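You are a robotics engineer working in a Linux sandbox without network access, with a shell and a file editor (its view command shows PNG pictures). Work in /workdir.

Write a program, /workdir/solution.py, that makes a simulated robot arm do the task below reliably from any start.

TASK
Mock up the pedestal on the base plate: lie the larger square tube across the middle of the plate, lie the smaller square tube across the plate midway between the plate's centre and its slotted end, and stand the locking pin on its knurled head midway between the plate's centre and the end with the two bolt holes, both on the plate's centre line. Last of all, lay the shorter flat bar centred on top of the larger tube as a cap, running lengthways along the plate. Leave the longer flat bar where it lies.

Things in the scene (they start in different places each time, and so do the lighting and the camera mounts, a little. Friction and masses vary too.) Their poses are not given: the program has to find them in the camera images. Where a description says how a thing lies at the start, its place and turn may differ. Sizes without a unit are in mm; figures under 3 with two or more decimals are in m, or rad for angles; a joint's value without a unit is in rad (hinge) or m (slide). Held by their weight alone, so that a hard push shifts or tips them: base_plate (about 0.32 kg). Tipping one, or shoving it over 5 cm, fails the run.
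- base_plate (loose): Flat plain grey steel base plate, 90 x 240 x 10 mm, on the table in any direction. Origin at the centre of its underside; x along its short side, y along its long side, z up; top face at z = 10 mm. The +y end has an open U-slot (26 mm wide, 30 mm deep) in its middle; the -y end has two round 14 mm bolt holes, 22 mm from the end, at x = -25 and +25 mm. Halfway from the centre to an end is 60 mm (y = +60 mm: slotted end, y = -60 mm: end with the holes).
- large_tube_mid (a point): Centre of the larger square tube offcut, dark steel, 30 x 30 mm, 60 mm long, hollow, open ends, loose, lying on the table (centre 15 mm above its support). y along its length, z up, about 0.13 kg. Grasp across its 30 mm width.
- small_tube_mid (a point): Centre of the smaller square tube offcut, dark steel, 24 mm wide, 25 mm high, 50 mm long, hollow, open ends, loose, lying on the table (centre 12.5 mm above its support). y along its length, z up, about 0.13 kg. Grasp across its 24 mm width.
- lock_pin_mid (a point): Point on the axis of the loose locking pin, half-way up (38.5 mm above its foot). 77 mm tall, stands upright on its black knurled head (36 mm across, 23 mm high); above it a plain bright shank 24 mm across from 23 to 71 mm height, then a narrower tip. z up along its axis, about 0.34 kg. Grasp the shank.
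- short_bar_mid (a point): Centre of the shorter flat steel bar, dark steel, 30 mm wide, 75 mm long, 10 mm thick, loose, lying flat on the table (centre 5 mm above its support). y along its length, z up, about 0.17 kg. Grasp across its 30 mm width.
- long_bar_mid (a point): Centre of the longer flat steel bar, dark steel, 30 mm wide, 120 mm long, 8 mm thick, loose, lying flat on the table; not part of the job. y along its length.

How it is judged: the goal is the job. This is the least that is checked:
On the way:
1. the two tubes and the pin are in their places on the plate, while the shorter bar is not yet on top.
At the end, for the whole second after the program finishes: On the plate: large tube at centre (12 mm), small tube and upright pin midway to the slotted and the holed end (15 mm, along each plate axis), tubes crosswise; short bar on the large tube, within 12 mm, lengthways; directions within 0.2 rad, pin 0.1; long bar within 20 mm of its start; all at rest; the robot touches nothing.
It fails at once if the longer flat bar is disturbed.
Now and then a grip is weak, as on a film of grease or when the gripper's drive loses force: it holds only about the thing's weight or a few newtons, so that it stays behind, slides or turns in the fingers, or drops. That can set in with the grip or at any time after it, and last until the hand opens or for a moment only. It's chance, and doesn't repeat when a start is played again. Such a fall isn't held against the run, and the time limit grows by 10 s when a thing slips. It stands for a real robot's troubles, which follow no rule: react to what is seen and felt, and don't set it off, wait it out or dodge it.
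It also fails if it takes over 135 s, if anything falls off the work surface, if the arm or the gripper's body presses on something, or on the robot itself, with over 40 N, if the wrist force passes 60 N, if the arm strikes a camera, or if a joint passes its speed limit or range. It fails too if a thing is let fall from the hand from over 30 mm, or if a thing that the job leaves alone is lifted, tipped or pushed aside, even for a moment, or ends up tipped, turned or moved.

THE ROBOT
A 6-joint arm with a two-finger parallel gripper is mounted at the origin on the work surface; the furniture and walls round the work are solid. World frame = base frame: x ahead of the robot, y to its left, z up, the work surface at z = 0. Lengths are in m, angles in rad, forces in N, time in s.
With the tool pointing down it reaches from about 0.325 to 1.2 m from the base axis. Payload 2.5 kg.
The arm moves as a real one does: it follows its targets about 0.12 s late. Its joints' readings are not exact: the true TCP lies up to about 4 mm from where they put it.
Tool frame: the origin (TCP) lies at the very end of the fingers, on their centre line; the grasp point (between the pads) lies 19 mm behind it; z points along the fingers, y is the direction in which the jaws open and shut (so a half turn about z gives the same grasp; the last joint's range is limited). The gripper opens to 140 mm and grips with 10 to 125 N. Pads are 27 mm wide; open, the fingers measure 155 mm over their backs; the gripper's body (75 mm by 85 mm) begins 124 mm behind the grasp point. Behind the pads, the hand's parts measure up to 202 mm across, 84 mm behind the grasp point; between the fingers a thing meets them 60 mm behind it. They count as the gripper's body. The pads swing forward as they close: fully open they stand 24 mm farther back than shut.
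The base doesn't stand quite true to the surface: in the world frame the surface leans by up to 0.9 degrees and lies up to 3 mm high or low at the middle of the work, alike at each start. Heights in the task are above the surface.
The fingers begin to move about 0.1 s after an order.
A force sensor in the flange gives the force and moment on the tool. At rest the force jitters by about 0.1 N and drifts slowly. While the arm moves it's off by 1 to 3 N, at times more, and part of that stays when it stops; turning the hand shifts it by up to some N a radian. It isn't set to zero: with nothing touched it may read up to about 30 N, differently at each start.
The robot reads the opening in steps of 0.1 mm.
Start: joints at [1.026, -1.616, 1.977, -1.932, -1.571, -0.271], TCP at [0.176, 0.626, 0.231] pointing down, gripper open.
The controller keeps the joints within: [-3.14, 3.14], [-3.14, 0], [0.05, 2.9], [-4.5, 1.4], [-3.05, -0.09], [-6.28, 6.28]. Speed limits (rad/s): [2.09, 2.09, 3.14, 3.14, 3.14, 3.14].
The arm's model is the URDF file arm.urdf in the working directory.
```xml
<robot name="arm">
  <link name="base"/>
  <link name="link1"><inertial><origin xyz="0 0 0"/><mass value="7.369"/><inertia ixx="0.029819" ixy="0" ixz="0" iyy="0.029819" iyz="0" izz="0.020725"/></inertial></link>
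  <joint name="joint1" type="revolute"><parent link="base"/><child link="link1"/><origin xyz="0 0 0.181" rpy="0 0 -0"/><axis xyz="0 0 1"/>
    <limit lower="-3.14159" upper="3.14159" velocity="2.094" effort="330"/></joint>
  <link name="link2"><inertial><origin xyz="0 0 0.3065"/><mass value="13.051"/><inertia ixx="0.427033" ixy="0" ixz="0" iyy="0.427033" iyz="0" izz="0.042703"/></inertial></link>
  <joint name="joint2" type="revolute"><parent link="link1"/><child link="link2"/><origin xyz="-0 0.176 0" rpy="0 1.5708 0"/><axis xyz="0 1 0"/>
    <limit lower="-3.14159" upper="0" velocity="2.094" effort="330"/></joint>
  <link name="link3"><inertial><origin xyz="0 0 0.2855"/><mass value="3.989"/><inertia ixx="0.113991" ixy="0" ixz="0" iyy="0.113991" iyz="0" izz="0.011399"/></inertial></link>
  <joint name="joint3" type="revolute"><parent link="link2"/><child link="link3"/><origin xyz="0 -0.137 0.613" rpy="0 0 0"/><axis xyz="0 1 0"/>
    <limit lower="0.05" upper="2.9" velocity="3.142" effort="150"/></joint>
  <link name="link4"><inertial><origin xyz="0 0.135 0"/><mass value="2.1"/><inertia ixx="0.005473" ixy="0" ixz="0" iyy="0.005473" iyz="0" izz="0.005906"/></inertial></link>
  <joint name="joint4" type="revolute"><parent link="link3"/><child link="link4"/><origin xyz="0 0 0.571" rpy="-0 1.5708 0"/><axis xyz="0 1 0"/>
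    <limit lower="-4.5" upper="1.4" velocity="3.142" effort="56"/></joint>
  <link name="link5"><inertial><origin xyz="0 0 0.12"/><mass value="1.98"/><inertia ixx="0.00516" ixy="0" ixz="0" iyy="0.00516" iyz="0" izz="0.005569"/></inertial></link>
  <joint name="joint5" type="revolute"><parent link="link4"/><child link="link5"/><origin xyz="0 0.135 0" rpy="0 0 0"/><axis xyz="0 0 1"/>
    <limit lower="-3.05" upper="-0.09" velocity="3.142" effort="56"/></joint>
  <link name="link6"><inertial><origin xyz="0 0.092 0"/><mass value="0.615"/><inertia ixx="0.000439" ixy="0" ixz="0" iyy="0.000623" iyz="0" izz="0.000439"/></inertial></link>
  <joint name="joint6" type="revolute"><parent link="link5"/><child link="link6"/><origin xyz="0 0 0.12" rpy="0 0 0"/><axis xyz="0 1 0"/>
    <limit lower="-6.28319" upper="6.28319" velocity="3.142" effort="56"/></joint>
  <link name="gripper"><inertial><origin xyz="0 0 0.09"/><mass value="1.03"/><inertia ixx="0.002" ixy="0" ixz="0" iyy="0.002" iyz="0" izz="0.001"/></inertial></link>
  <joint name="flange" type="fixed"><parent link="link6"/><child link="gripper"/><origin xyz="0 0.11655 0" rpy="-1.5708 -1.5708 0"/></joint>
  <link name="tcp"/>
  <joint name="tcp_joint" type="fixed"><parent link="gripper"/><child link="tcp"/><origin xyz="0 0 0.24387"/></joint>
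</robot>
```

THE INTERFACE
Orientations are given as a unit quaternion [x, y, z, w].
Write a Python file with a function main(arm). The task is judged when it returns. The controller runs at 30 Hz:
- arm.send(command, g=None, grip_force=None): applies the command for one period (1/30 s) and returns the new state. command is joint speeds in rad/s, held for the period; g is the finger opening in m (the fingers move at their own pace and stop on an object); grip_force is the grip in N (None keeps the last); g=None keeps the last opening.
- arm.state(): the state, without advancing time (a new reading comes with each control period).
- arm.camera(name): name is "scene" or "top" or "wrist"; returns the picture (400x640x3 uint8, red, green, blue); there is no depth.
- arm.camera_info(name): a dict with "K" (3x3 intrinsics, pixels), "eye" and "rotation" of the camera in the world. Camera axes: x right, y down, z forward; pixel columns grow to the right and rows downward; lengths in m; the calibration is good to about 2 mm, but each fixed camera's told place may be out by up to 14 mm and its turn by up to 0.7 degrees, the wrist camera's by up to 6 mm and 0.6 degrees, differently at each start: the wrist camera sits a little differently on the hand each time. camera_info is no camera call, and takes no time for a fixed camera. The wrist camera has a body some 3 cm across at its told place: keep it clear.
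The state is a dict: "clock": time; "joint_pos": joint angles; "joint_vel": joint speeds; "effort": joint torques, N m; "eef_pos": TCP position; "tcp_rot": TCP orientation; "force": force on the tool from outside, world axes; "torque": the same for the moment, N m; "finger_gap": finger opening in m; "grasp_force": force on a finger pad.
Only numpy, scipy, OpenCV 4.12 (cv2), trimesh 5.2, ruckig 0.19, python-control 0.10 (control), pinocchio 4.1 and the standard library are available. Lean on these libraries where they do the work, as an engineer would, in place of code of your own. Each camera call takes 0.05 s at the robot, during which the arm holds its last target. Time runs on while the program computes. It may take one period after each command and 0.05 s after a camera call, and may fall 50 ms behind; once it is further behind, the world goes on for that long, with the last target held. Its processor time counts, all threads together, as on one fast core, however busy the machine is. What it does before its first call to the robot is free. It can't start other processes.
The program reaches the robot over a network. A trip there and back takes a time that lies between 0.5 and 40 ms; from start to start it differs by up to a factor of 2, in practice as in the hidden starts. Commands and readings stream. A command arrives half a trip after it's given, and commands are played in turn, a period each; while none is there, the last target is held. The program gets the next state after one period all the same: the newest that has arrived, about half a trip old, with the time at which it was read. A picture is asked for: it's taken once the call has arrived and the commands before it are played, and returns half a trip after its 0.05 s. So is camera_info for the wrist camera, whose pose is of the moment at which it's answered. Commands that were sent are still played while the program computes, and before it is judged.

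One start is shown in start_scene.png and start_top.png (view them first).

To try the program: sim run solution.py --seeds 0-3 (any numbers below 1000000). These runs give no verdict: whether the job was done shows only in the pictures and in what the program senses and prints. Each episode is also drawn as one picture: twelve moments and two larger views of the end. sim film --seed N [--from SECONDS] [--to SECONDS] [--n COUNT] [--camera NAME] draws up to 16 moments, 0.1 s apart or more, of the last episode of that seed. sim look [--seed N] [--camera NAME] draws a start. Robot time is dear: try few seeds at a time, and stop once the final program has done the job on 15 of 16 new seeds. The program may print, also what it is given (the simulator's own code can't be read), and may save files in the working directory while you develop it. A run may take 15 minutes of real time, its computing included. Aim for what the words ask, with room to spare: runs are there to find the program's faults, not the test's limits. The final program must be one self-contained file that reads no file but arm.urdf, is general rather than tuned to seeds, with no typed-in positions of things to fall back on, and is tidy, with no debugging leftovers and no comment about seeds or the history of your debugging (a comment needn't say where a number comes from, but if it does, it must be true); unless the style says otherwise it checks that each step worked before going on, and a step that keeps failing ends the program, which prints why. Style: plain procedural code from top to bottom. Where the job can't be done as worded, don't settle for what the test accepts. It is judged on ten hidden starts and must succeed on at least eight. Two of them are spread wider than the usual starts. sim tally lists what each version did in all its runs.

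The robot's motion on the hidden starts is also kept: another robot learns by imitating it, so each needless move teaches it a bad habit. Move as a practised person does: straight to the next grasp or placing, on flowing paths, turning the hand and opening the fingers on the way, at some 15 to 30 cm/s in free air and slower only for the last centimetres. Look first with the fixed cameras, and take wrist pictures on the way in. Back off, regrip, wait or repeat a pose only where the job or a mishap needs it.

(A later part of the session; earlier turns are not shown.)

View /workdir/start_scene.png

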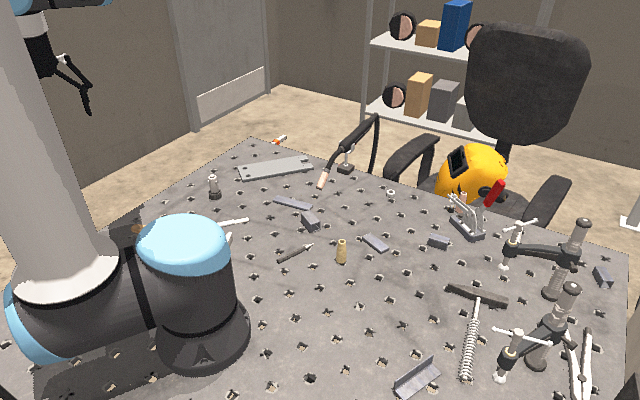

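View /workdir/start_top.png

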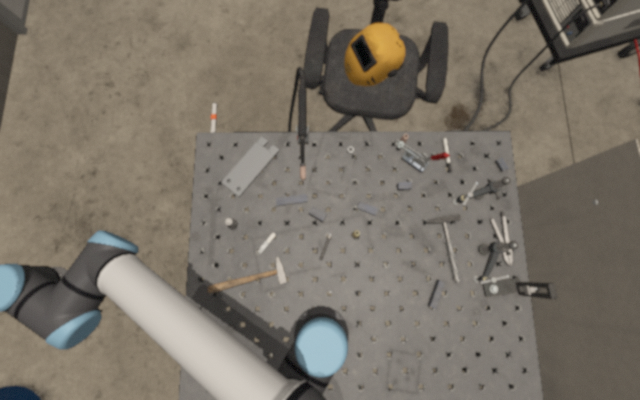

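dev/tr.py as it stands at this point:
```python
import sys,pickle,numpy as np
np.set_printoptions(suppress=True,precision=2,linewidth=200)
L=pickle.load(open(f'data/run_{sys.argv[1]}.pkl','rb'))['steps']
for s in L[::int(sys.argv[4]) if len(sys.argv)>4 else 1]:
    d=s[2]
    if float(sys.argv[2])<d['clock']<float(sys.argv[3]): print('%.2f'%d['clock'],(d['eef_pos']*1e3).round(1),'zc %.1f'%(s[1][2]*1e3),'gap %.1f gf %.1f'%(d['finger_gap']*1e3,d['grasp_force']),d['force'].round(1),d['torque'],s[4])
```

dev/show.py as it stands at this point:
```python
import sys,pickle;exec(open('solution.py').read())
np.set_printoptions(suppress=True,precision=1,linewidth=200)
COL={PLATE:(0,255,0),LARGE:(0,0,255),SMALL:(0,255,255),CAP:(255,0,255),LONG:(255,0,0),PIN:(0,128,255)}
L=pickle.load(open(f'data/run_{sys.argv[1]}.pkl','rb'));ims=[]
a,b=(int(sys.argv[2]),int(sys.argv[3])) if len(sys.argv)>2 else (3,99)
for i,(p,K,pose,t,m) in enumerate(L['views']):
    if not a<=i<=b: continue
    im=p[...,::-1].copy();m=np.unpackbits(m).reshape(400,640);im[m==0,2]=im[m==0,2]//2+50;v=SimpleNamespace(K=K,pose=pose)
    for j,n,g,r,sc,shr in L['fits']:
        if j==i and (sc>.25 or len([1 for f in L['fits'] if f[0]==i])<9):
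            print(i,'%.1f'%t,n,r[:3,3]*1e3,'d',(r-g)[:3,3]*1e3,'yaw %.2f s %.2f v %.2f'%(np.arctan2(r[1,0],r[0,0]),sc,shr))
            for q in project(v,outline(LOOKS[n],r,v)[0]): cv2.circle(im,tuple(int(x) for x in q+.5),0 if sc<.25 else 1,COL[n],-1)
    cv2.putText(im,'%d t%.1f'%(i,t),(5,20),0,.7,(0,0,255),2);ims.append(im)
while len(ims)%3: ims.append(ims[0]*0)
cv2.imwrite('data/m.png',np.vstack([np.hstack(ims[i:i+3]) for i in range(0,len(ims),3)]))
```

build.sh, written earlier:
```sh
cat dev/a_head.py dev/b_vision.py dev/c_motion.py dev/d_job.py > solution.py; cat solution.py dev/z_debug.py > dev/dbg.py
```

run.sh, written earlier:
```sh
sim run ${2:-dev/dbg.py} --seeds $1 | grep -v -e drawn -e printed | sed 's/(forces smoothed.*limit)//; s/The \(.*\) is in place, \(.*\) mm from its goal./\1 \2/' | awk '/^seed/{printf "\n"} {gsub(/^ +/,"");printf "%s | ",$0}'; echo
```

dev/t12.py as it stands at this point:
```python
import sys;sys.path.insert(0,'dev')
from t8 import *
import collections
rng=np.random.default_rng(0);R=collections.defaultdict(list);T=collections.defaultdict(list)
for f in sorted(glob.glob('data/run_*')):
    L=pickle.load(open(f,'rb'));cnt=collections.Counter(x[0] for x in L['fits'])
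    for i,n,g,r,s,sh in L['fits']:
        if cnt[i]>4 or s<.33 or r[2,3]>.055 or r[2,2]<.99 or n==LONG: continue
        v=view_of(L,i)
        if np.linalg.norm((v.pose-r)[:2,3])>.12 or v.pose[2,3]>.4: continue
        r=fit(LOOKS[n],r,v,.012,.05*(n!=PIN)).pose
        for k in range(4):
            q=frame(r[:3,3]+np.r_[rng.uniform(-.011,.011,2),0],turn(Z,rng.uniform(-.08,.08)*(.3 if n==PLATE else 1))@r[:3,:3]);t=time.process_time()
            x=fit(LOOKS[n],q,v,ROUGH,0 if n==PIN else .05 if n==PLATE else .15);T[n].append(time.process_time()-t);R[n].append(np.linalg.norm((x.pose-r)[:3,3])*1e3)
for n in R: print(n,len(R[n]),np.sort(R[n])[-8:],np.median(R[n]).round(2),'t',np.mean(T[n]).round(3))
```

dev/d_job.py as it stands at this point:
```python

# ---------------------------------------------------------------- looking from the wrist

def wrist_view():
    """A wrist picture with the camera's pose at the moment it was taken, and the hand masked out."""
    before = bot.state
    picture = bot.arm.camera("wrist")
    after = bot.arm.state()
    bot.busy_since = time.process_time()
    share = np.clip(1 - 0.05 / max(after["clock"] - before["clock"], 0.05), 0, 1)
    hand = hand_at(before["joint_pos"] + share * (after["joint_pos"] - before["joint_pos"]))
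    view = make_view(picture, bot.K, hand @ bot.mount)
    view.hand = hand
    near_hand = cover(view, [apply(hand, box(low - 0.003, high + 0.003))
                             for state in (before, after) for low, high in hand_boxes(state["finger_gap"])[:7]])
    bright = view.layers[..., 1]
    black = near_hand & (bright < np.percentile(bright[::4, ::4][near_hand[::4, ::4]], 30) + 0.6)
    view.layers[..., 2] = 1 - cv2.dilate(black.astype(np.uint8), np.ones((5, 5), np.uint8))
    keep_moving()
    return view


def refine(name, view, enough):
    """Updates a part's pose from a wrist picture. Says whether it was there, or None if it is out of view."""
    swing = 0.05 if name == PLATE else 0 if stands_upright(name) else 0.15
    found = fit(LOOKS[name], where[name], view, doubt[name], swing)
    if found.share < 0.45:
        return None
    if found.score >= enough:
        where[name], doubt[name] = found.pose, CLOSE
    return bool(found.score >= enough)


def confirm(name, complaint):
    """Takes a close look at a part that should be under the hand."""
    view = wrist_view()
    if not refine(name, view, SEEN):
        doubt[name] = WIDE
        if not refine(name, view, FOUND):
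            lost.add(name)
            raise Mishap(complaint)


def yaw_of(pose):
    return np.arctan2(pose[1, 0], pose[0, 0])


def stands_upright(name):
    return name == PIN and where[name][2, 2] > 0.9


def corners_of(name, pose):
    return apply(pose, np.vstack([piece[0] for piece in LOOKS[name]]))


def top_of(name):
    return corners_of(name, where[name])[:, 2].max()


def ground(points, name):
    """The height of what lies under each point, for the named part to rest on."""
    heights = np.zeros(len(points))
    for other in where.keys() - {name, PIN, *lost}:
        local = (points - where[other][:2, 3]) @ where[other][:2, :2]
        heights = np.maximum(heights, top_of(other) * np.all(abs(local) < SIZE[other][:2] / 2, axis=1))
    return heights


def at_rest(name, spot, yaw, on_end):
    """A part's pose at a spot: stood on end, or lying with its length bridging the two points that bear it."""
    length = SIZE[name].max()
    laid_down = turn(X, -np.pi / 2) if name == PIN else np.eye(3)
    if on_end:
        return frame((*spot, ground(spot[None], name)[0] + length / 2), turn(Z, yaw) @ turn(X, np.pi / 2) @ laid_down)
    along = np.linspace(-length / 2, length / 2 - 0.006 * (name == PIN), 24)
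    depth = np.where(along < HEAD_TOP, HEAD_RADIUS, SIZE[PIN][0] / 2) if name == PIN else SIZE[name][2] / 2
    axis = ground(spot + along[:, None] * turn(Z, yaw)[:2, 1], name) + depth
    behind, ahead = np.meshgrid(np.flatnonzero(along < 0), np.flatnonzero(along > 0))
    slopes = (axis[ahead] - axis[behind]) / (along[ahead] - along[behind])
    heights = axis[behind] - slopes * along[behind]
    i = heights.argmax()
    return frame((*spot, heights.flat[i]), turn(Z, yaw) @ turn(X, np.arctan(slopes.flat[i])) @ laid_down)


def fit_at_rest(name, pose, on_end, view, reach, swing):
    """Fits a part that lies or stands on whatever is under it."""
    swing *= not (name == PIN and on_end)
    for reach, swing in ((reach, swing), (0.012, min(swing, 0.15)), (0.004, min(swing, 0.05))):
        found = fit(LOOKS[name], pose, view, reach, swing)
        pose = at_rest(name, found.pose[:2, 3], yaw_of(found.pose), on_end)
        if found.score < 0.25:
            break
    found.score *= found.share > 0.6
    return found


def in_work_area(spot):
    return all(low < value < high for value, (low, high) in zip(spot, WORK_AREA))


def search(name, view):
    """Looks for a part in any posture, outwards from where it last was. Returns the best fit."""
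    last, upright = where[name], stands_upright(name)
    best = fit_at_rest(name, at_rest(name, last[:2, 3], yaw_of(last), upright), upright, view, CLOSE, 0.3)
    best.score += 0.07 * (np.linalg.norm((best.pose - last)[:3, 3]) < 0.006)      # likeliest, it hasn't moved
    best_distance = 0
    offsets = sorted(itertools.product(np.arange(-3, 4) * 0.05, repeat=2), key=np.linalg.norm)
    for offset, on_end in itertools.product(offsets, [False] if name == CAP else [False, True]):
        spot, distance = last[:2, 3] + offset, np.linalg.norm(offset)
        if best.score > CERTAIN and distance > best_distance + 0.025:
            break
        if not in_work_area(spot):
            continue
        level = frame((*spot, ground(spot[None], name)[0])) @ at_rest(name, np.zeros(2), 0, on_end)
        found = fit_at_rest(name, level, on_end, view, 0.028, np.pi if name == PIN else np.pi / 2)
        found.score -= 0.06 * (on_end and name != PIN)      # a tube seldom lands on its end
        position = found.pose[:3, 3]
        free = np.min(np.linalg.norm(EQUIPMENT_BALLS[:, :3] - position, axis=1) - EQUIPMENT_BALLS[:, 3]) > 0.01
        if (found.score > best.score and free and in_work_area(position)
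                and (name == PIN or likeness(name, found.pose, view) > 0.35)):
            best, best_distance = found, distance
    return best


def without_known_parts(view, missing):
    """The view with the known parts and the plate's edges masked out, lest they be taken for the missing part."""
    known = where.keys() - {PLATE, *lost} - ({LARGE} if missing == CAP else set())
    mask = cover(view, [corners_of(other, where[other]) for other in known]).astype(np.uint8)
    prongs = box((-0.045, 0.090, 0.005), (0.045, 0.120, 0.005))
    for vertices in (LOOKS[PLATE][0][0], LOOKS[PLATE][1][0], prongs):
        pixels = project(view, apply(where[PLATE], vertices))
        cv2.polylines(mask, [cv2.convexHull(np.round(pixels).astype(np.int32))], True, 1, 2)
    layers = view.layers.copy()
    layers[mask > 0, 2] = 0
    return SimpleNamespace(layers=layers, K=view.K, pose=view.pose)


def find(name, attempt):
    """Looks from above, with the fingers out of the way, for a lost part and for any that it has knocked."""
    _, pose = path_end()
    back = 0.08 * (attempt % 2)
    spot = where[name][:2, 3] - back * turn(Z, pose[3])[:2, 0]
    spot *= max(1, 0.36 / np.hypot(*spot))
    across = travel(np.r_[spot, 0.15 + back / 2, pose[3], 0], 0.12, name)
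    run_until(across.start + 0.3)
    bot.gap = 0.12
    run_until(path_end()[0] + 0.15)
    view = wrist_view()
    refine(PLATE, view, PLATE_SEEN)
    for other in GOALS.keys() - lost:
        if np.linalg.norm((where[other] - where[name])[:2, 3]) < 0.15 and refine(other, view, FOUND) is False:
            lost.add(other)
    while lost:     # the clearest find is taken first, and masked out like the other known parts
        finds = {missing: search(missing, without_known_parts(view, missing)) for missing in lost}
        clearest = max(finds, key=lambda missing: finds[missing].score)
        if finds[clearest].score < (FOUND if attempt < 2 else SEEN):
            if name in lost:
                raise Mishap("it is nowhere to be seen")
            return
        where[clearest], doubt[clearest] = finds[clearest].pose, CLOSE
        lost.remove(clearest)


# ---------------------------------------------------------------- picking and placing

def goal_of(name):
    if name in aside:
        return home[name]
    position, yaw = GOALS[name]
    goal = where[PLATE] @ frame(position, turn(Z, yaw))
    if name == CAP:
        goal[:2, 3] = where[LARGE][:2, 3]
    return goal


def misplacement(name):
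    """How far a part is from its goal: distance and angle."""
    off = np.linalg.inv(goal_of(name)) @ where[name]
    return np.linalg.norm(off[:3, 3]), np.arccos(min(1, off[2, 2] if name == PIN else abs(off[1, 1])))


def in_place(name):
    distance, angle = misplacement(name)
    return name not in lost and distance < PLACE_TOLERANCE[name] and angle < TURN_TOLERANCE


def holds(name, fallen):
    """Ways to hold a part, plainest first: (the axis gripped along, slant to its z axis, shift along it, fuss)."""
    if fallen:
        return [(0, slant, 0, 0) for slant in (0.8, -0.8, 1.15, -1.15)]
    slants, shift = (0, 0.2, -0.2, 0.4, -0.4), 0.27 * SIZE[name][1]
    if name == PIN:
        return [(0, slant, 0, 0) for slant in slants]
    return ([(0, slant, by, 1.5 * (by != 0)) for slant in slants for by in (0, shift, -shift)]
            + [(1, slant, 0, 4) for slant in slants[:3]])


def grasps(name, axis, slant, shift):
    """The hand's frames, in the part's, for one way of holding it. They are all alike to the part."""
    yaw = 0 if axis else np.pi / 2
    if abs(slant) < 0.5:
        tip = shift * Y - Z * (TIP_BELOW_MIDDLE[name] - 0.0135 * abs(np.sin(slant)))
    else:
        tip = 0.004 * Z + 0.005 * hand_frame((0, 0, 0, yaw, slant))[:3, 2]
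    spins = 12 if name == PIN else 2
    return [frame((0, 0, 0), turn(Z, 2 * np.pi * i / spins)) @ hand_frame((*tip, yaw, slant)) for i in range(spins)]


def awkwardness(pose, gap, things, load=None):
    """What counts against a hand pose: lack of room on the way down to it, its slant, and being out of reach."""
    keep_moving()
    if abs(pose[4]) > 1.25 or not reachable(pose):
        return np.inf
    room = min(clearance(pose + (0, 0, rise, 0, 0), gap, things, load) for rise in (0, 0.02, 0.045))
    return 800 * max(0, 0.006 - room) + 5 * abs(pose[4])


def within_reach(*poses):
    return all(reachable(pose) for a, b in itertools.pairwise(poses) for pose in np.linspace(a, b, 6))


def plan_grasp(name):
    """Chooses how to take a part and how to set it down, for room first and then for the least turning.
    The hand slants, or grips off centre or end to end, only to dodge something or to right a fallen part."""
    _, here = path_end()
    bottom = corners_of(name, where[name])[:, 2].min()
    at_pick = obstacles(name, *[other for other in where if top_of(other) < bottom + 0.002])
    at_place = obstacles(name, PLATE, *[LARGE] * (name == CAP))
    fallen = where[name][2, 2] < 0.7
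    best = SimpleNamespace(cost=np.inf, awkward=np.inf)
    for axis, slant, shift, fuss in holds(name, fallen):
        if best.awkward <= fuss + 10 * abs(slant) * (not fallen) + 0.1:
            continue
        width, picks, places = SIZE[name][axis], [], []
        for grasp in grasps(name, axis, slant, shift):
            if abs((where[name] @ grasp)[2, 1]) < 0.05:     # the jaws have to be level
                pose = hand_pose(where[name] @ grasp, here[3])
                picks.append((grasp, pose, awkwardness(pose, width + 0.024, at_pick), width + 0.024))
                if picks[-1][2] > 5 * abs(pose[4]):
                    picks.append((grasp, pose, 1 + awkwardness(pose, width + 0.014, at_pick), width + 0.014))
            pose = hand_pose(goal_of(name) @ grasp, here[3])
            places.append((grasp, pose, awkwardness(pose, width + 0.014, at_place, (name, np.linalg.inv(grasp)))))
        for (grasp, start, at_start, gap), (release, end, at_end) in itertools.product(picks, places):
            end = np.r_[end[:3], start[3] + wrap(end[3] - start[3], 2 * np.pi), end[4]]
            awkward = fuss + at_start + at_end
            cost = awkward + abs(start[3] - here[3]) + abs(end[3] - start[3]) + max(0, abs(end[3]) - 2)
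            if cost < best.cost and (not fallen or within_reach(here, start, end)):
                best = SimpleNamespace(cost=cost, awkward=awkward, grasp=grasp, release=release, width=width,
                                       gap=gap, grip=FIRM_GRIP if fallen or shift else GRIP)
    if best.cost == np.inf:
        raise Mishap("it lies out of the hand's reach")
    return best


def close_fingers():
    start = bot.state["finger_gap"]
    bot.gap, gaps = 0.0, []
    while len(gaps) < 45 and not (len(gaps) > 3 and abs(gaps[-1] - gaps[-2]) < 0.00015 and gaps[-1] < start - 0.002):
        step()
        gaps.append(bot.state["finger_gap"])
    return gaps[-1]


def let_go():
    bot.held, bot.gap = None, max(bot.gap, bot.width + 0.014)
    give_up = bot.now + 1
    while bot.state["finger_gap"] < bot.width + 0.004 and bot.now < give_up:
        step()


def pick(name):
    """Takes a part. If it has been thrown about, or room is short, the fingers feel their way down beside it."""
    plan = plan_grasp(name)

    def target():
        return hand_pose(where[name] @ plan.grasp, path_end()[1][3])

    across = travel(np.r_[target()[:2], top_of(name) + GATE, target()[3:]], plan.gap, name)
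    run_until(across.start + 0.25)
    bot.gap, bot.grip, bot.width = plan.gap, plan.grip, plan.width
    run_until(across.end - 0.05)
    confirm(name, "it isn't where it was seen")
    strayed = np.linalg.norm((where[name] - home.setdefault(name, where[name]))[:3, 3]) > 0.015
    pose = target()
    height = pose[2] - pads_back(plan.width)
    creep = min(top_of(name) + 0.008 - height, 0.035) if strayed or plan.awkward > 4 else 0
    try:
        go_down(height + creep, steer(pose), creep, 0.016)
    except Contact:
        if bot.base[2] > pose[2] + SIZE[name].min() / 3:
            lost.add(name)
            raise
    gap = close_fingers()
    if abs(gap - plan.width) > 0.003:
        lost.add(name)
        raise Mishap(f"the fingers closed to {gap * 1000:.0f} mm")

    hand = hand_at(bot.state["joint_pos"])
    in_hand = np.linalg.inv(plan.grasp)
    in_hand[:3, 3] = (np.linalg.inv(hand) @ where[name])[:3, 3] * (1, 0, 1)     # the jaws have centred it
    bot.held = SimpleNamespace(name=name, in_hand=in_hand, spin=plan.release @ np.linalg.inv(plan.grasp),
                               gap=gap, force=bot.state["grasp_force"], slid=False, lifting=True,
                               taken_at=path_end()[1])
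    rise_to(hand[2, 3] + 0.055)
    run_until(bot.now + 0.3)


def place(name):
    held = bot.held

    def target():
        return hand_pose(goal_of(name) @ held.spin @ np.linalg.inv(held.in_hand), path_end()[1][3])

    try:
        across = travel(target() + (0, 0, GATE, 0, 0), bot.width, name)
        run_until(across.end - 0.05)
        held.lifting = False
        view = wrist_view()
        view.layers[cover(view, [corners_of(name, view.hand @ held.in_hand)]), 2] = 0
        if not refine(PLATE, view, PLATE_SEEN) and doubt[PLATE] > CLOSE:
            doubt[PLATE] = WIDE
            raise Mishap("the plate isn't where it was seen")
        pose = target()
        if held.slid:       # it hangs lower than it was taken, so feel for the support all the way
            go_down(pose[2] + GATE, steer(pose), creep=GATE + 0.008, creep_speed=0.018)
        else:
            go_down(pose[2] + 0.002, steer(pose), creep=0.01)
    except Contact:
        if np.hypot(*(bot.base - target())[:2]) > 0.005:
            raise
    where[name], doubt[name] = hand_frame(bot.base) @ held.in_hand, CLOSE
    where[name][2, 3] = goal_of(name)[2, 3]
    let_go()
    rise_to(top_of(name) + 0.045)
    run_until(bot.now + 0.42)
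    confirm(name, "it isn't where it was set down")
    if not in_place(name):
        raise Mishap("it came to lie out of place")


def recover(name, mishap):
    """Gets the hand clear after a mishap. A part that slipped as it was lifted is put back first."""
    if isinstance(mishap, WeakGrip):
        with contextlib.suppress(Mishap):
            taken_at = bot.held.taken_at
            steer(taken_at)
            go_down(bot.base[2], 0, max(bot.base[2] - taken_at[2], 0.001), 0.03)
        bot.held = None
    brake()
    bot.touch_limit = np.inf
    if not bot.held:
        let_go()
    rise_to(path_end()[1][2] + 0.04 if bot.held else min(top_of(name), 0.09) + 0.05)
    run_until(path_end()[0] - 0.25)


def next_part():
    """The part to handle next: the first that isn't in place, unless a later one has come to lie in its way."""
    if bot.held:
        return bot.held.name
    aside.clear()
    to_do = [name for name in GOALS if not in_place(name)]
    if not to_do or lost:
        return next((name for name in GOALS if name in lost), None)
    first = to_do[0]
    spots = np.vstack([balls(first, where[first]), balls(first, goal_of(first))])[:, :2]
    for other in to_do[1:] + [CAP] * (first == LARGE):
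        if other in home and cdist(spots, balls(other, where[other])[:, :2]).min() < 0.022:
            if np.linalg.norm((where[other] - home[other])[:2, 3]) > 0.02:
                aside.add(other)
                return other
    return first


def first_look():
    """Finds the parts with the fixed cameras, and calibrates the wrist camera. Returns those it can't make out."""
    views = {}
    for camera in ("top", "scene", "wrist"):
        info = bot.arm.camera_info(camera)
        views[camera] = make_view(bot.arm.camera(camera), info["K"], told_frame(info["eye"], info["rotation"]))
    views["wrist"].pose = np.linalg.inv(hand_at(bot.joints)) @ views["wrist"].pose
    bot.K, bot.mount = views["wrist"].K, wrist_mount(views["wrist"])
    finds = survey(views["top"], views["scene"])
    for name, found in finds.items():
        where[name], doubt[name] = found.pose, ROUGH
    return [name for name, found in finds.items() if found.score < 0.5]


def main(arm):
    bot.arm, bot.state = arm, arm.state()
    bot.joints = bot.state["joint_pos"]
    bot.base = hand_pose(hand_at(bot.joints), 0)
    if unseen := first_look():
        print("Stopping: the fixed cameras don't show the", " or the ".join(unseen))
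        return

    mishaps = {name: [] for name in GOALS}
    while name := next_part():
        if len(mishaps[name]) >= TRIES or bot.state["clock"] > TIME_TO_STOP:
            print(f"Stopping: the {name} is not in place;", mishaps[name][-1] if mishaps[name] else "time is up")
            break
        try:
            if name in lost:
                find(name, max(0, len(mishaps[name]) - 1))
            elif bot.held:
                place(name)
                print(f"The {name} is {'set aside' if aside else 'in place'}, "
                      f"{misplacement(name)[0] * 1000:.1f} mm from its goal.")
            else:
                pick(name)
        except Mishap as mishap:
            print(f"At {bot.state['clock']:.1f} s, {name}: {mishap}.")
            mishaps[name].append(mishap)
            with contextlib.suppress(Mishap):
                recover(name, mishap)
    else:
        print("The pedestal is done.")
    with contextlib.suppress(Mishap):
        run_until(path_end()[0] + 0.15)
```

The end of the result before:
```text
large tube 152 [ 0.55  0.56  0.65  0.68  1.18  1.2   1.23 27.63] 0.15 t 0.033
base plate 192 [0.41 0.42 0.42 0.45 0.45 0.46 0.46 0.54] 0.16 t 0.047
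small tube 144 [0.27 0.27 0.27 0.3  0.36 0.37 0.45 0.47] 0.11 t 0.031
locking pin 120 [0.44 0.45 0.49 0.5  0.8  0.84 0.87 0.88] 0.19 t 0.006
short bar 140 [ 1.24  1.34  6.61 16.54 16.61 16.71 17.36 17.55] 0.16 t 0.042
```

```bash
cd /workdir; sed -i 's/R\[n\].append(np.linalg.norm((x.pose-r)\[:3,3\])\*1e3)/&;R[n][-1]>3 and print(f,i,n,r[:3,3],(q-r)[:3,3]*1e3,(x.pose-r)[:3,3]*1e3,s,x.score,x.share)/' dev/t12.py; python3 dev/t12.py | head -12
```

```text
data/run_33235.pkl 23 large tube [0.62 0.28 0.03] [ 7.61 -7.99  0.  ] [  6.01 -26.97   0.  ] 0.343470059409576 0.37089068208129244 0.935940153147926
data/run_33803.pkl 27 short bar [0.5  0.3  0.04] [7.21 7.81 0.  ] [-3.58  5.55  0.  ] 0.42684774396687786 0.3819690556007449 0.911111111111111
data/run_35133.pkl 23 short bar [0.58 0.23 0.04] [ 2.2  10.67  0.  ] [17.05  3.24  0.  ] 0.37515623281933913 0.357959551969272 0.9999999999999986
data/run_35133.pkl 23 short bar [0.58 0.23 0.04] [-6.65  2.17  0.  ] [17.24  3.31  0.  ] 0.37515623281933913 0.35634942045954715 0.9999999999999997
data/run_35133.pkl 25 short bar [0.6  0.25 0.04] [-5.53  3.05  0.  ] [16.48  2.78  0.  ] 0.34413528948133426 0.3775104369723961 1.0000000000000007
data/run_35133.pkl 25 short bar [0.6  0.25 0.04] [-1.24 -7.89  0.  ] [16.29  2.85  0.  ] 0.34413528948133426 0.3770853120924141 1.0000000000000009
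data/run_35133.pkl 25 short bar [0.6  0.25 0.04] [1.51 0.67 0.  ] [16.37  2.84  0.  ] 0.34413528948133426 0.377818771426082 1.0000000000000007
large tube 152 [ 0.55  0.56  0.65  0.68  1.18  1.2   1.23 27.63] 0.15 t 0.029
base plate 192 [0.41 0.42 0.42 0.45 0.45 0.46 0.46 0.54] 0.16 t 0.042
small tube 144 [0.27 0.27 0.27 0.3  0.36 0.37 0.45 0.47] 0.11 t 0.026
locking pin 120 [0.44 0.45 0.49 0.5  0.8  0.84 0.87 0.88] 0.19 t 0.006
short bar 140 [ 1.24  1.34  6.61 16.54 16.61 16.71 17.36 17.55] 0.16 t 0.039
```

```bash
cd /workdir; python3 - <<'E'
j=open('dev/d_job.py').read()
a='''        if np.hypot(*(bot.base - target())[:2]) > 0.005:
            raise
'''
assert a in j
j=j.replace(a,'''        short = bot.base - target()
        if np.hypot(*short[:2]) > 0.005 or (short[2] > 0.012 and not held.slid):
            raise
''')
open('dev/d_job.py','w').write(j)
E
sh dev/build.sh; rm data/run_*; sh dev/run.sh 100-111 | sed 's/down [a-z ]* -\?0\.[0-9]  | //g'
```

```text

seed 100: ran (34.73 s, 0.45 s of it while the program computed) | peaks : {'wrist_N': 10.95, 'joint_speed': 0.31} | key 33107 | large tube 2.2 | plan small tube 3.5 0.048 slant 0.2 0.07 | down small tube 3.3  | small tube 1.2 | At 18.6 s, locking pin: the grip was weak. | locking pin 0.4 | short bar 0.9 | The pedestal is done. | 
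seed 101: ran (31.18 s, 0.39 s of it while the program computed) | peaks : {'wrist_N': 20.93, 'joint_speed': 0.5} | key 33600 | large tube 1.2 | small tube 0.8 | down locking pin 5.1 slid | locking pin 1.2 | short bar 0.3 | The pedestal is done. | 
seed 102: ran (36.31 s, 0.6 s of it while the program computed) | peaks : {'wrist_N': 10.98, 'joint_speed': 0.36} | key 34937 | down large tube 2.1 slid | large tube 1.1 | small tube 1.0 | At 19.5 s, locking pin: the grip was weak. | locking pin 0.3 | short bar 1.1 | The pedestal is done. | 
seed 103: ran (34.88 s, 0.71 s of it while the program computed) | peaks : {'wrist_N': 20.7, 'joint_speed': 0.45} | key 35835 | plan large tube 7.5 0.054 slant 0.0 0.15 | At 10.8 s, large tube: the hand came down on something. | large tube 0.3 | plan small tube 5.16 0.048 slant 0.0 0.06 | small tube 0.8 | locking pin 0.0 | plan short bar 2.98 0.054 slant 0.0 0.04 | short bar 0.7 | The pedestal is done. | 
seed 104: ran (30.79 s, 0.57 s of it while the program computed) | peaks : {'wrist_N': 21.31, 'joint_speed': 0.42} | key 34396 | down large tube 3.4 slid | large tube 1.1 | small tube 1.0 | locking pin 0.8 | short bar 0.7 | The pedestal is done. | 
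seed 105: ran (30.83 s, 0.51 s of it while the program computed) | peaks : {'wrist_N': 11.96, 'joint_speed': 0.42} | key 34066 | large tube 0.7 | small tube 1.0 | locking pin 0.3 | short bar 0.3 | The pedestal is done. | 
seed 106: ran (34.08 s, 0.41 s of it while the program computed) | peaks : {'wrist_N': 10.52, 'joint_speed': 0.53} | key 32366 | plan large tube 1.5 0.054 slant 0.0 0.01 | large tube 1.0 | small tube 0.4 | At 20.1 s, locking pin: the grip was weak. | locking pin 0.3 | short bar 0.3 | The pedestal is done. | 
seed 107: ran (31.32 s, 0.43 s of it while the program computed) | peaks : {'wrist_N': 13.7, 'joint_speed': 0.57} | key 33719 | large tube 0.3 | small tube 0.6 | locking pin 0.8 | short bar 0.9 | The pedestal is done. | 
seed 108: ran (31.73 s, 0.41 s of it while the program computed) | peaks : {'wrist_N': 12.28, 'joint_speed': 0.57} | key 34917 | large tube 0.7 | plan small tube 3.5 0.048 slant 0.2 0.03 | small tube 1.2 | locking pin 0.4 | short bar 0.7 | The pedestal is done. | 
seed 109: ran (33.98 s, 0.62 s of it while the program computed) | peaks : {'wrist_N': 12.95, 'joint_speed': 0.49} | key 33066 | large tube 0.5 | small tube 1.3 | locking pin 0.3 | short bar 0.0 | The pedestal is done. | 
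seed 110: ran (33.37 s, 0.74 s of it while the program computed) | peaks : {'wrist_N': 10.68, 'joint_speed': 0.48} | key 35277 | large tube 0.5 | small tube 0.4 | locking pin 0.3 | short bar 1.1 | The pedestal is done. | 
seed 111: ran (32.5 s, 0.51 s of it while the program computed) | peaks : {'wrist_N': 13.33, 'joint_speed': 0.39} | key 34647 | down large tube 2.4 slid | large tube 0.7 | down small tube 6.3 slid | small tube 0.7 | locking pin 0.3 | short bar 0.0 | The pedestal is done. | 12 run |
```

```bash
cd /workdir; python3 dev/tr.py 33107 18.2 19.3 2|cut -c1-80; echo; python3 dev/tr.py 34937 19.1 20.2 2|cut -c1-80;echo; python3 dev/tr.py 32366 19.7 20.8 2|cut -c1-80; echo; python3 dev/tr.py 35835 10.2 11.2 2;  python3 dev/show.py 35835 3 8;cp data/m.png data/m1.png; python3 dev/show.py 33107 6 8; python3 dev/tr.py 33107 14.3 15.6 2
```

View /workdir/data/m1.png

View /workdir/data/m.png

```text
18.26 [465.6  30.2  27.6] zc 29.5 gap 23.6 gf 17.0 [  9.6 -12.6  -7.1] [-0.02 -0
18.32 [465.4  30.3  28.3] zc 32.9 gap 23.6 gf 16.7 [ 10.1 -13.6  -7.9] [-0.17 -0
18.39 [465.3  30.3  30.4] zc 38.6 gap 23.6 gf 16.0 [ 10.2 -13.2  -8.3] [-0.18 -0
18.46 [465.3  30.4  34.5] zc 46.3 gap 23.6 gf 15.6 [  8.5 -13.8  -9.6] [-0.19 -0
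18.52 [465.3  30.4  40.7] zc 55.5 gap 23.5 gf 15.6 [  9.1 -12.2  -9. ] [-0.12 -0
18.59 [465.4  30.7  48.6] zc 50.9 gap 23.3 gf 15.6 [  9.6 -14.1  -7.3] [-0.26 -0
18.66 [466.5  31.9  56.4] zc 57.0 gap 23.0 gf 15.6 [  8.8 -12.4   0.5] [0.01 0.0
18.73 [467.5  32.6  55.1] zc 57.0 gap 23.0 gf 16.7 [ 10.5 -13.4  -6. ] [-0.33 -0
18.79 [466.8  33.2  55.4] zc 57.0 gap 28.9 gf 0.0 [  9.1 -12.5  -5.8] [-0.04 -0.
18.86 [466.9  33.3  56.3] zc 57.3 gap 37.8 gf 0.0 [  9.6 -12.9  -5.7] [-0.07 -0.
18.93 [466.9  33.4  56.7] zc 58.9 gap 38.0 gf 0.0 [  9.3 -13.1  -6.4] [-0.07 -0.
18.99 [466.8  33.4  57.6] zc 62.6 gap 38.0 gf 0.0 [  9.7 -12.4  -6.6] [-0.08 -0.
19.06 [466.7  33.4  60. ] zc 68.9 gap 38.0 gf 0.0 [  9.9 -12.9  -6.7] [-0.07 -0.
19.12 [466.7  33.5  64.4] zc 77.3 gap 38.0 gf 0.0 [  8.9 -12.8  -7.2] [-0.07 -0.
19.19 [466.7  33.5  71.1] zc 87.0 gap 38.0 gf 0.0 [  9.9 -11.5  -7.2] [-0.07 -0.
19.26 [466.8  33.6  79.7] zc 97.0 gap 38.0 gf 0.0 [  9.4 -12.9  -7. ] [-0.06 -0.

19.14 [467.7  54.   27.4] zc 28.5 gap 23.7 gf 16.2 [ 9.7 -7.1 -0.1] [-0.05  0.04
19.21 [467.5  54.   27.6] zc 30.9 gap 23.7 gf 16.0 [10.1 -7.7 -2.8] [-0.04 -0.02
19.27 [467.4  54.1  28.9] zc 35.5 gap 23.7 gf 15.6 [10.  -7.  -3.7] [ 0.03 -0.12
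19.34 [467.3  54.2  32. ] zc 42.3 gap 23.6 gf 15.6 [ 9.9 -8.2 -4.3] [ 0.03 -0.11
19.41 [467.3  54.2  37.1] zc 50.8 gap 23.5 gf 15.6 [ 9.8 -7.6 -3.1] [ 0.04 -0.12
19.48 [467.3  54.3  44.2] zc 46.7 gap 23.4 gf 15.6 [10.2 -7.2 -3.1] [-0.06 -0.01
19.54 [467.9  54.8  51.3] zc 46.6 gap 23.2 gf 15.6 [ 9.7 -6.6  3.9] [ 0.01  0.13
19.61 [468.7  55.1  49.7] zc 45.5 gap 23.2 gf 16.6 [10.7 -7.1  0.7] [-0.03 -0.05
19.68 [468.3  55.1  46.9] zc 43.5 gap 23.2 gf 17.8 [10.4 -6.6  0.8] [ 0.16 -0.31
19.74 [468.1  54.8  44.7] zc 41.5 gap 23.2 gf 18.7 [10.3 -6.6  1. ] [ 0.16 -0.25
19.81 [467.9  54.5  42.7] zc 39.5 gap 23.2 gf 19.6 [10.  -6.8  1.1] [ 0.14 -0.24
19.88 [467.9  54.2  40.7] zc 37.5 gap 23.2 gf 20.5 [10.9 -6.8  1. ] [ 0.15 -0.26
19.94 [467.9  54.1  38.7] zc 35.5 gap 23.2 gf 21.4 [10.1 -7.   1.1] [ 0.14 -0.26
20.01 [467.9  54.1  36.7] zc 33.5 gap 23.2 gf 22.4 [10.5 -6.8  1. ] [ 0.15 -0.27
20.07 [467.9  54.   34.7] zc 31.5 gap 23.2 gf 23.4 [11.  -7.3  1.5] [ 0.14 -0.26
20.14 [467.9  54.   32.7] zc 29.5 gap 23.2 gf 24.5 [10.2 -7.4  1.3] [ 0.11 -0.25

19.75 [ 582.4 -165.3   29.3] zc 27.8 gap 34.0 gf 0.0 [ 2.8 -3.6  1.7] [-0.05  0.
19.82 [ 582.6 -165.4   29.4] zc 27.8 gap 23.7 gf 16.4 [ 3.3 -3.5  1.7] [-0.1  -0
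19.88 [ 582.6 -165.4   29.4] zc 27.8 gap 23.7 gf 16.5 [ 3.  -3.6  2.9] [-0.17 -0
19.95 [ 582.6 -165.4   29.4] zc 28.5 gap 23.7 gf 16.4 [ 3.4 -4.   1.5] [-0.22 -0
20.02 [ 582.4 -165.3   29.6] zc 30.9 gap 23.7 gf 16.2 [ 2.8 -3.4 -0.3] [-0.14 -0
20.08 [ 582.3 -165.2   30.9] zc 35.5 gap 23.9 gf 10.6 [ 3.1 -3.8 -0.2] [-0.15 -0
20.15 [ 582.2 -165.2   34. ] zc 32.7 gap 24.0 gf 8.3 [ 3.  -3.7 -0.8] [-0.17  0.
20.22 [ 582.8 -165.4   36. ] zc 31.8 gap 24.0 gf 8.1 [ 2.9 -3.1  2.7] [0.11 0.03
20.28 [ 582.7 -165.4   34.6] zc 30.0 gap 24.0 gf 8.3 [ 3.2 -3.1  1.3] [-0.04 -0.
20.35 [ 582.6 -165.4   32.9] zc 28.3 gap 24.0 gf 8.1 [ 3.1 -3.4  1.9] [-0.12  0.
20.42 [ 582.6 -165.4   31.2] zc 27.8 gap 24.0 gf 8.1 [ 3.1 -3.5  2.3] [-0.22 -0.
20.48 [ 582.5 -165.4   30. ] zc 27.8 gap 24.0 gf 8.1 [ 3.2 -3.9  2.3] [-0.3   0.
20.55 [ 582.5 -165.4   29.5] zc 27.8 gap 24.0 gf 8.1 [ 3.2 -3.8  2.5] [-0.27  0.
20.62 [ 582.5 -165.4   29.4] zc 27.8 gap 24.0 gf 8.1 [ 2.7 -3.8  2.3] [-0.24  0.
20.68 [ 582.5 -165.4   29.3] zc 27.8 gap 29.9 gf 0.0 [ 3.1 -3.5  1.6] [-0.03  0.
20.75 [ 582.5 -165.4   29.3] zc 28.0 gap 37.9 gf 0.0 [ 2.9 -3.5  1.5] [-0.04  0.

10.21 [558.9  34.7  91.2] zc 91.3 gap 29.4 gf 16.1 [-1.1 -0.8 10.6] [-0.36  0.16 -0.  ] large tube
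10.28 [561.6  52.2  90.9] zc 89.7 gap 29.4 gf 16.1 [-0.9 -2.7 11.5] [-0.3   0.15  0.  ] large tube
10.34 [564.2  68.4  90. ] zc 85.9 gap 29.4 gf 16.1 [ 1.  -1.5 11.9] [-0.2   0.15 -0.  ] large tube
10.41 [566.3  81.9  87.5] zc 79.7 gap 29.4 gf 16.1 [ 0.5 -0.9  9.2] [-0.15  0.15  0.  ] large tube
10.47 [567.8  91.6  82.9] zc 71.2 gap 29.4 gf 16.1 [-0.4  0.6  9.9] [-0.12  0.16  0.01] large tube
10.59 [568.6  99.4  72.5] zc 61.5 gap 29.4 gf 16.0 [-0.8  0.3 11.1] [-0.25  0.24  0.  ] large tube
10.66 [569.1 100.6  66.3] zc 51.7 gap 29.4 gf 16.0 [-1.1 -0.8 12.6] [-0.3   0.17 -0.  ] large tube
10.72 [569.1 101.   57.6] zc 42.6 gap 29.4 gf 16.0 [-0.6 -0.7  9.9] [-0.35  0.19 -0.  ] large tube
10.79 [568.5 101.9  48.6] zc 54.3 gap 29.4 gf 18.3 [-12.7  13.7  28.6] [ 4.22  3.94 -0.2 ] large tube
10.86 [566.8 101.8  46.2] zc 54.8 gap 29.4 gf 16.6 [-2.4  0.5  7.1] [ 0.2   0.79 -0.01] large tube
10.93 [567.2 101.7  50.7] zc 56.6 gap 29.4 gf 16.7 [-0.6 -1.3 10.5] [-0.33  0.16 -0.  ] large tube
10.99 [567.7 101.7  53.8] zc 59.9 gap 29.4 gf 16.7 [-0.9 -1.3 10.2] [-0.34  0.19 -0.  ] large tube
11.06 [567.6 101.7  56.6] zc 64.8 gap 29.4 gf 16.7 [-0.3 -1.3  9.5] [-0.32  0.2  -0.01] large tube
11.12 [567.5 101.7  60.5] zc 71.0 gap 29.4 gf 16.7 [ 0.1 -0.9  9.4] [-0.33  0.2  -0.01] large tube
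11.19 [567.5 101.8  65.7] zc 77.6 gap 29.4 gf 16.7 [-0.4 -0.5  9.3] [-0.34  0.19 -0.01] large tube
3 5.0 large tube [ 503.  -326.2   15. ] d [-5.3  4.1  0. ] yaw 1.43 s 0.50 v 1.00
4 10.5 base plate [566.2 101.9   5. ] d [-2.9  1.3  0. ] yaw 2.27 s 0.35 v 0.81
5 11.9 base plate [566.6 102.3   5. ] d [0.4 0.4 0. ] yaw 2.27 s 0.35 v 0.86
6 13.3 large tube [566.6 102.6  25. ] d [0.  0.3 0. ] yaw 0.71 s 0.36 v 0.96
7 15.2 small tube [ 466.5 -239.8   12.5] d [-4.5  4.6  0. ] yaw 1.67 s 0.61 v 1.00
8 20.0 base plate [566.2 102.6   5. ] d [-0.4  0.3  0. ] yaw 2.27 s 0.34 v 0.78
6 9.8 small tube [ 568.1 -317.7   12.5] d [-2.9  1.8  0. ] yaw 2.03 s 0.57 v 1.00
7 13.9 base plate [613.5 252.2   5. ] d [-1.4  0.3  0. ] yaw -2.86 s 0.45 v 0.81
8 15.4 small tube [630.9 193.8  22.5] d [ 1.  -0.7  0. ] yaw 1.85 s 0.56 v 1.00
14.36 [617.3 191.3  62.3] zc 46.4 gap 23.6 gf 26.1 [  8.4 -12.4  -7.7] [-0.25  0.48  0.07] small tube
14.43 [617.  191.2  52.1] zc 38.0 gap 23.6 gf 26.1 [  9.7 -12.8  -7.8] [-0.26  0.48  0.07] small tube
14.49 [616.8 191.1  42.8] zc 31.4 gap 23.6 gf 26.1 [  8.6 -13.7  -7.3] [-0.25  0.48  0.07] small tube
14.56 [616.8 191.1  35. ] zc 26.5 gap 23.6 gf 26.1 [  9.1 -13.3  -7.7] [-0.26  0.49  0.06] small tube
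14.62 [616.7 191.   28.8] zc 23.0 gap 23.6 gf 26.1 [  9.1 -12.1  -7.9] [-0.25  0.49  0.07] small tube
14.69 [616.6 191.   24.2] zc 20.3 gap 23.6 gf 26.1 [  8.9 -12.1  -7.2] [-0.25  0.47  0.06] small tube
14.76 [616.7 191.   20.7] zc 18.2 gap 23.6 gf 26.1 [  9.4 -12.   -7.3] [-0.25  0.48  0.07] small tube
14.82 [616.8 190.9  18.2] zc 20.2 gap 23.6 gf 27.2 [  5.9 -12.1   5.1] [-0.02  0.19  0.11] small tube
14.89 [617.4 191.   17.3] zc 20.2 gap 23.6 gf 27.2 [  7.4 -12.5   3.4] [ 0.05 -0.13  0.11] None
14.96 [617.3 191.   17.9] zc 20.2 gap 29.6 gf 0.0 [  8.9 -12.4  -6.1] [-0.21  0.38  0.07] None
15.03 [617.  191.   18.2] zc 20.4 gap 37.9 gf 0.0 [  8.8 -12.2  -6.3] [-0.21  0.36  0.07] None
15.09 [616.9 191.   18.5] zc 22.0 gap 38.0 gf 0.0 [  8.8 -12.7  -6.5] [-0.21  0.37  0.07] None
15.16 [616.8 191.   19.4] zc 25.8 gap 38.0 gf 0.0 [  8.5 -13.1  -7. ] [-0.22  0.38  0.07] None
15.22 [616.8 191.   21.7] zc 32.0 gap 38.0 gf 0.0 [  8.9 -13.8  -7.7] [-0.22  0.38  0.07] None
15.29 [616.7 191.   26.2] zc 40.4 gap 38.0 gf 0.0 [  9.2 -13.   -7.9] [-0.22  0.38  0.07] None
15.36 [616.7 191.1  32.9] zc 50.1 gap 38.0 gf 0.0 [ 10.2 -12.9  -7.5] [-0.21  0.37  0.06] None
15.47 [617.1 191.2  47.6] zc 59.8 gap 38.0 gf 0.0 [  9.4 -11.5  -5.4] [-0.19  0.26  0.06] None
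15.54 [617.1 191.3  53.6] zc 68.2 gap 38.0 gf 0.0 [ 10.1 -13.2  -7.5] [-0.23  0.39  0.07] None
```

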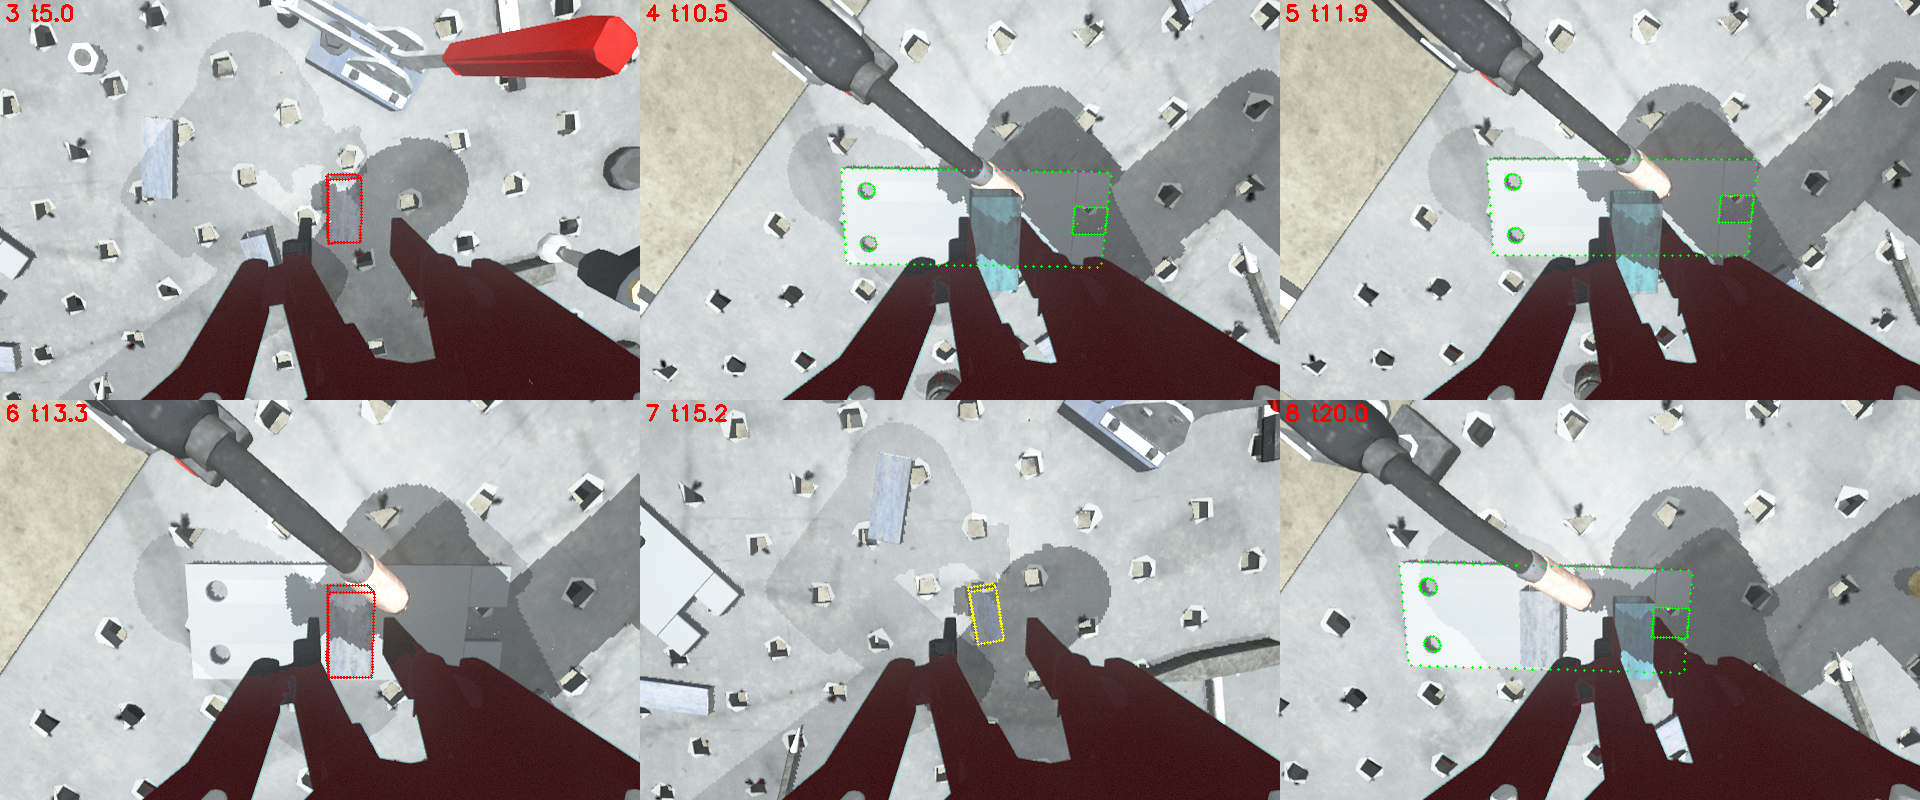

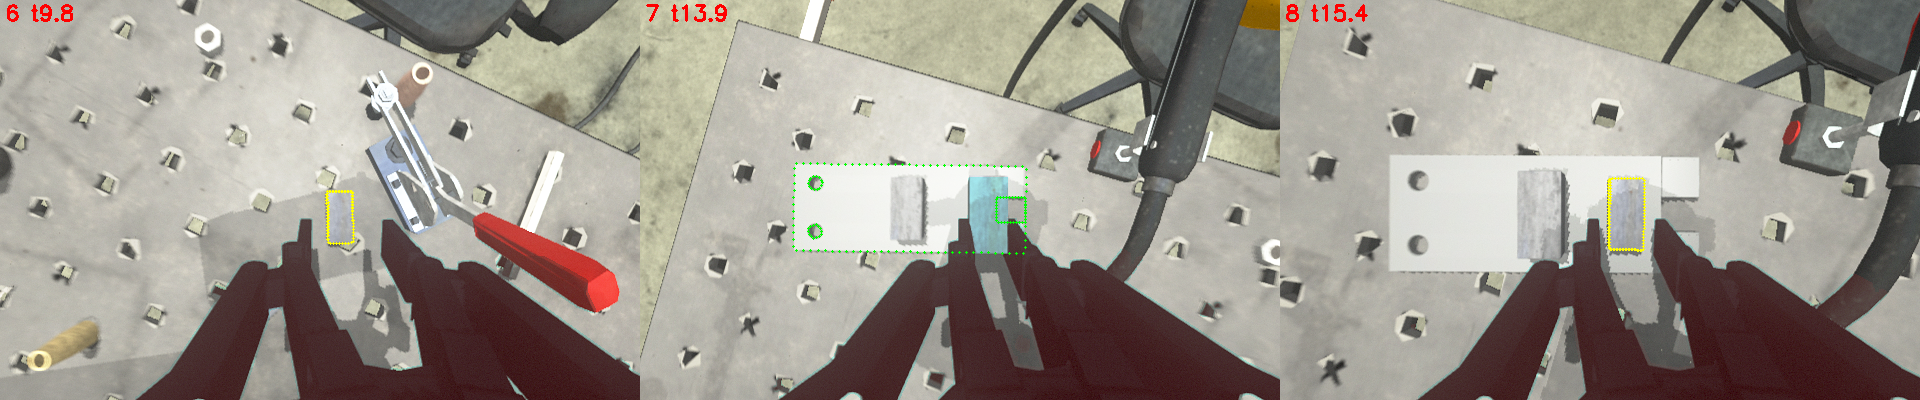

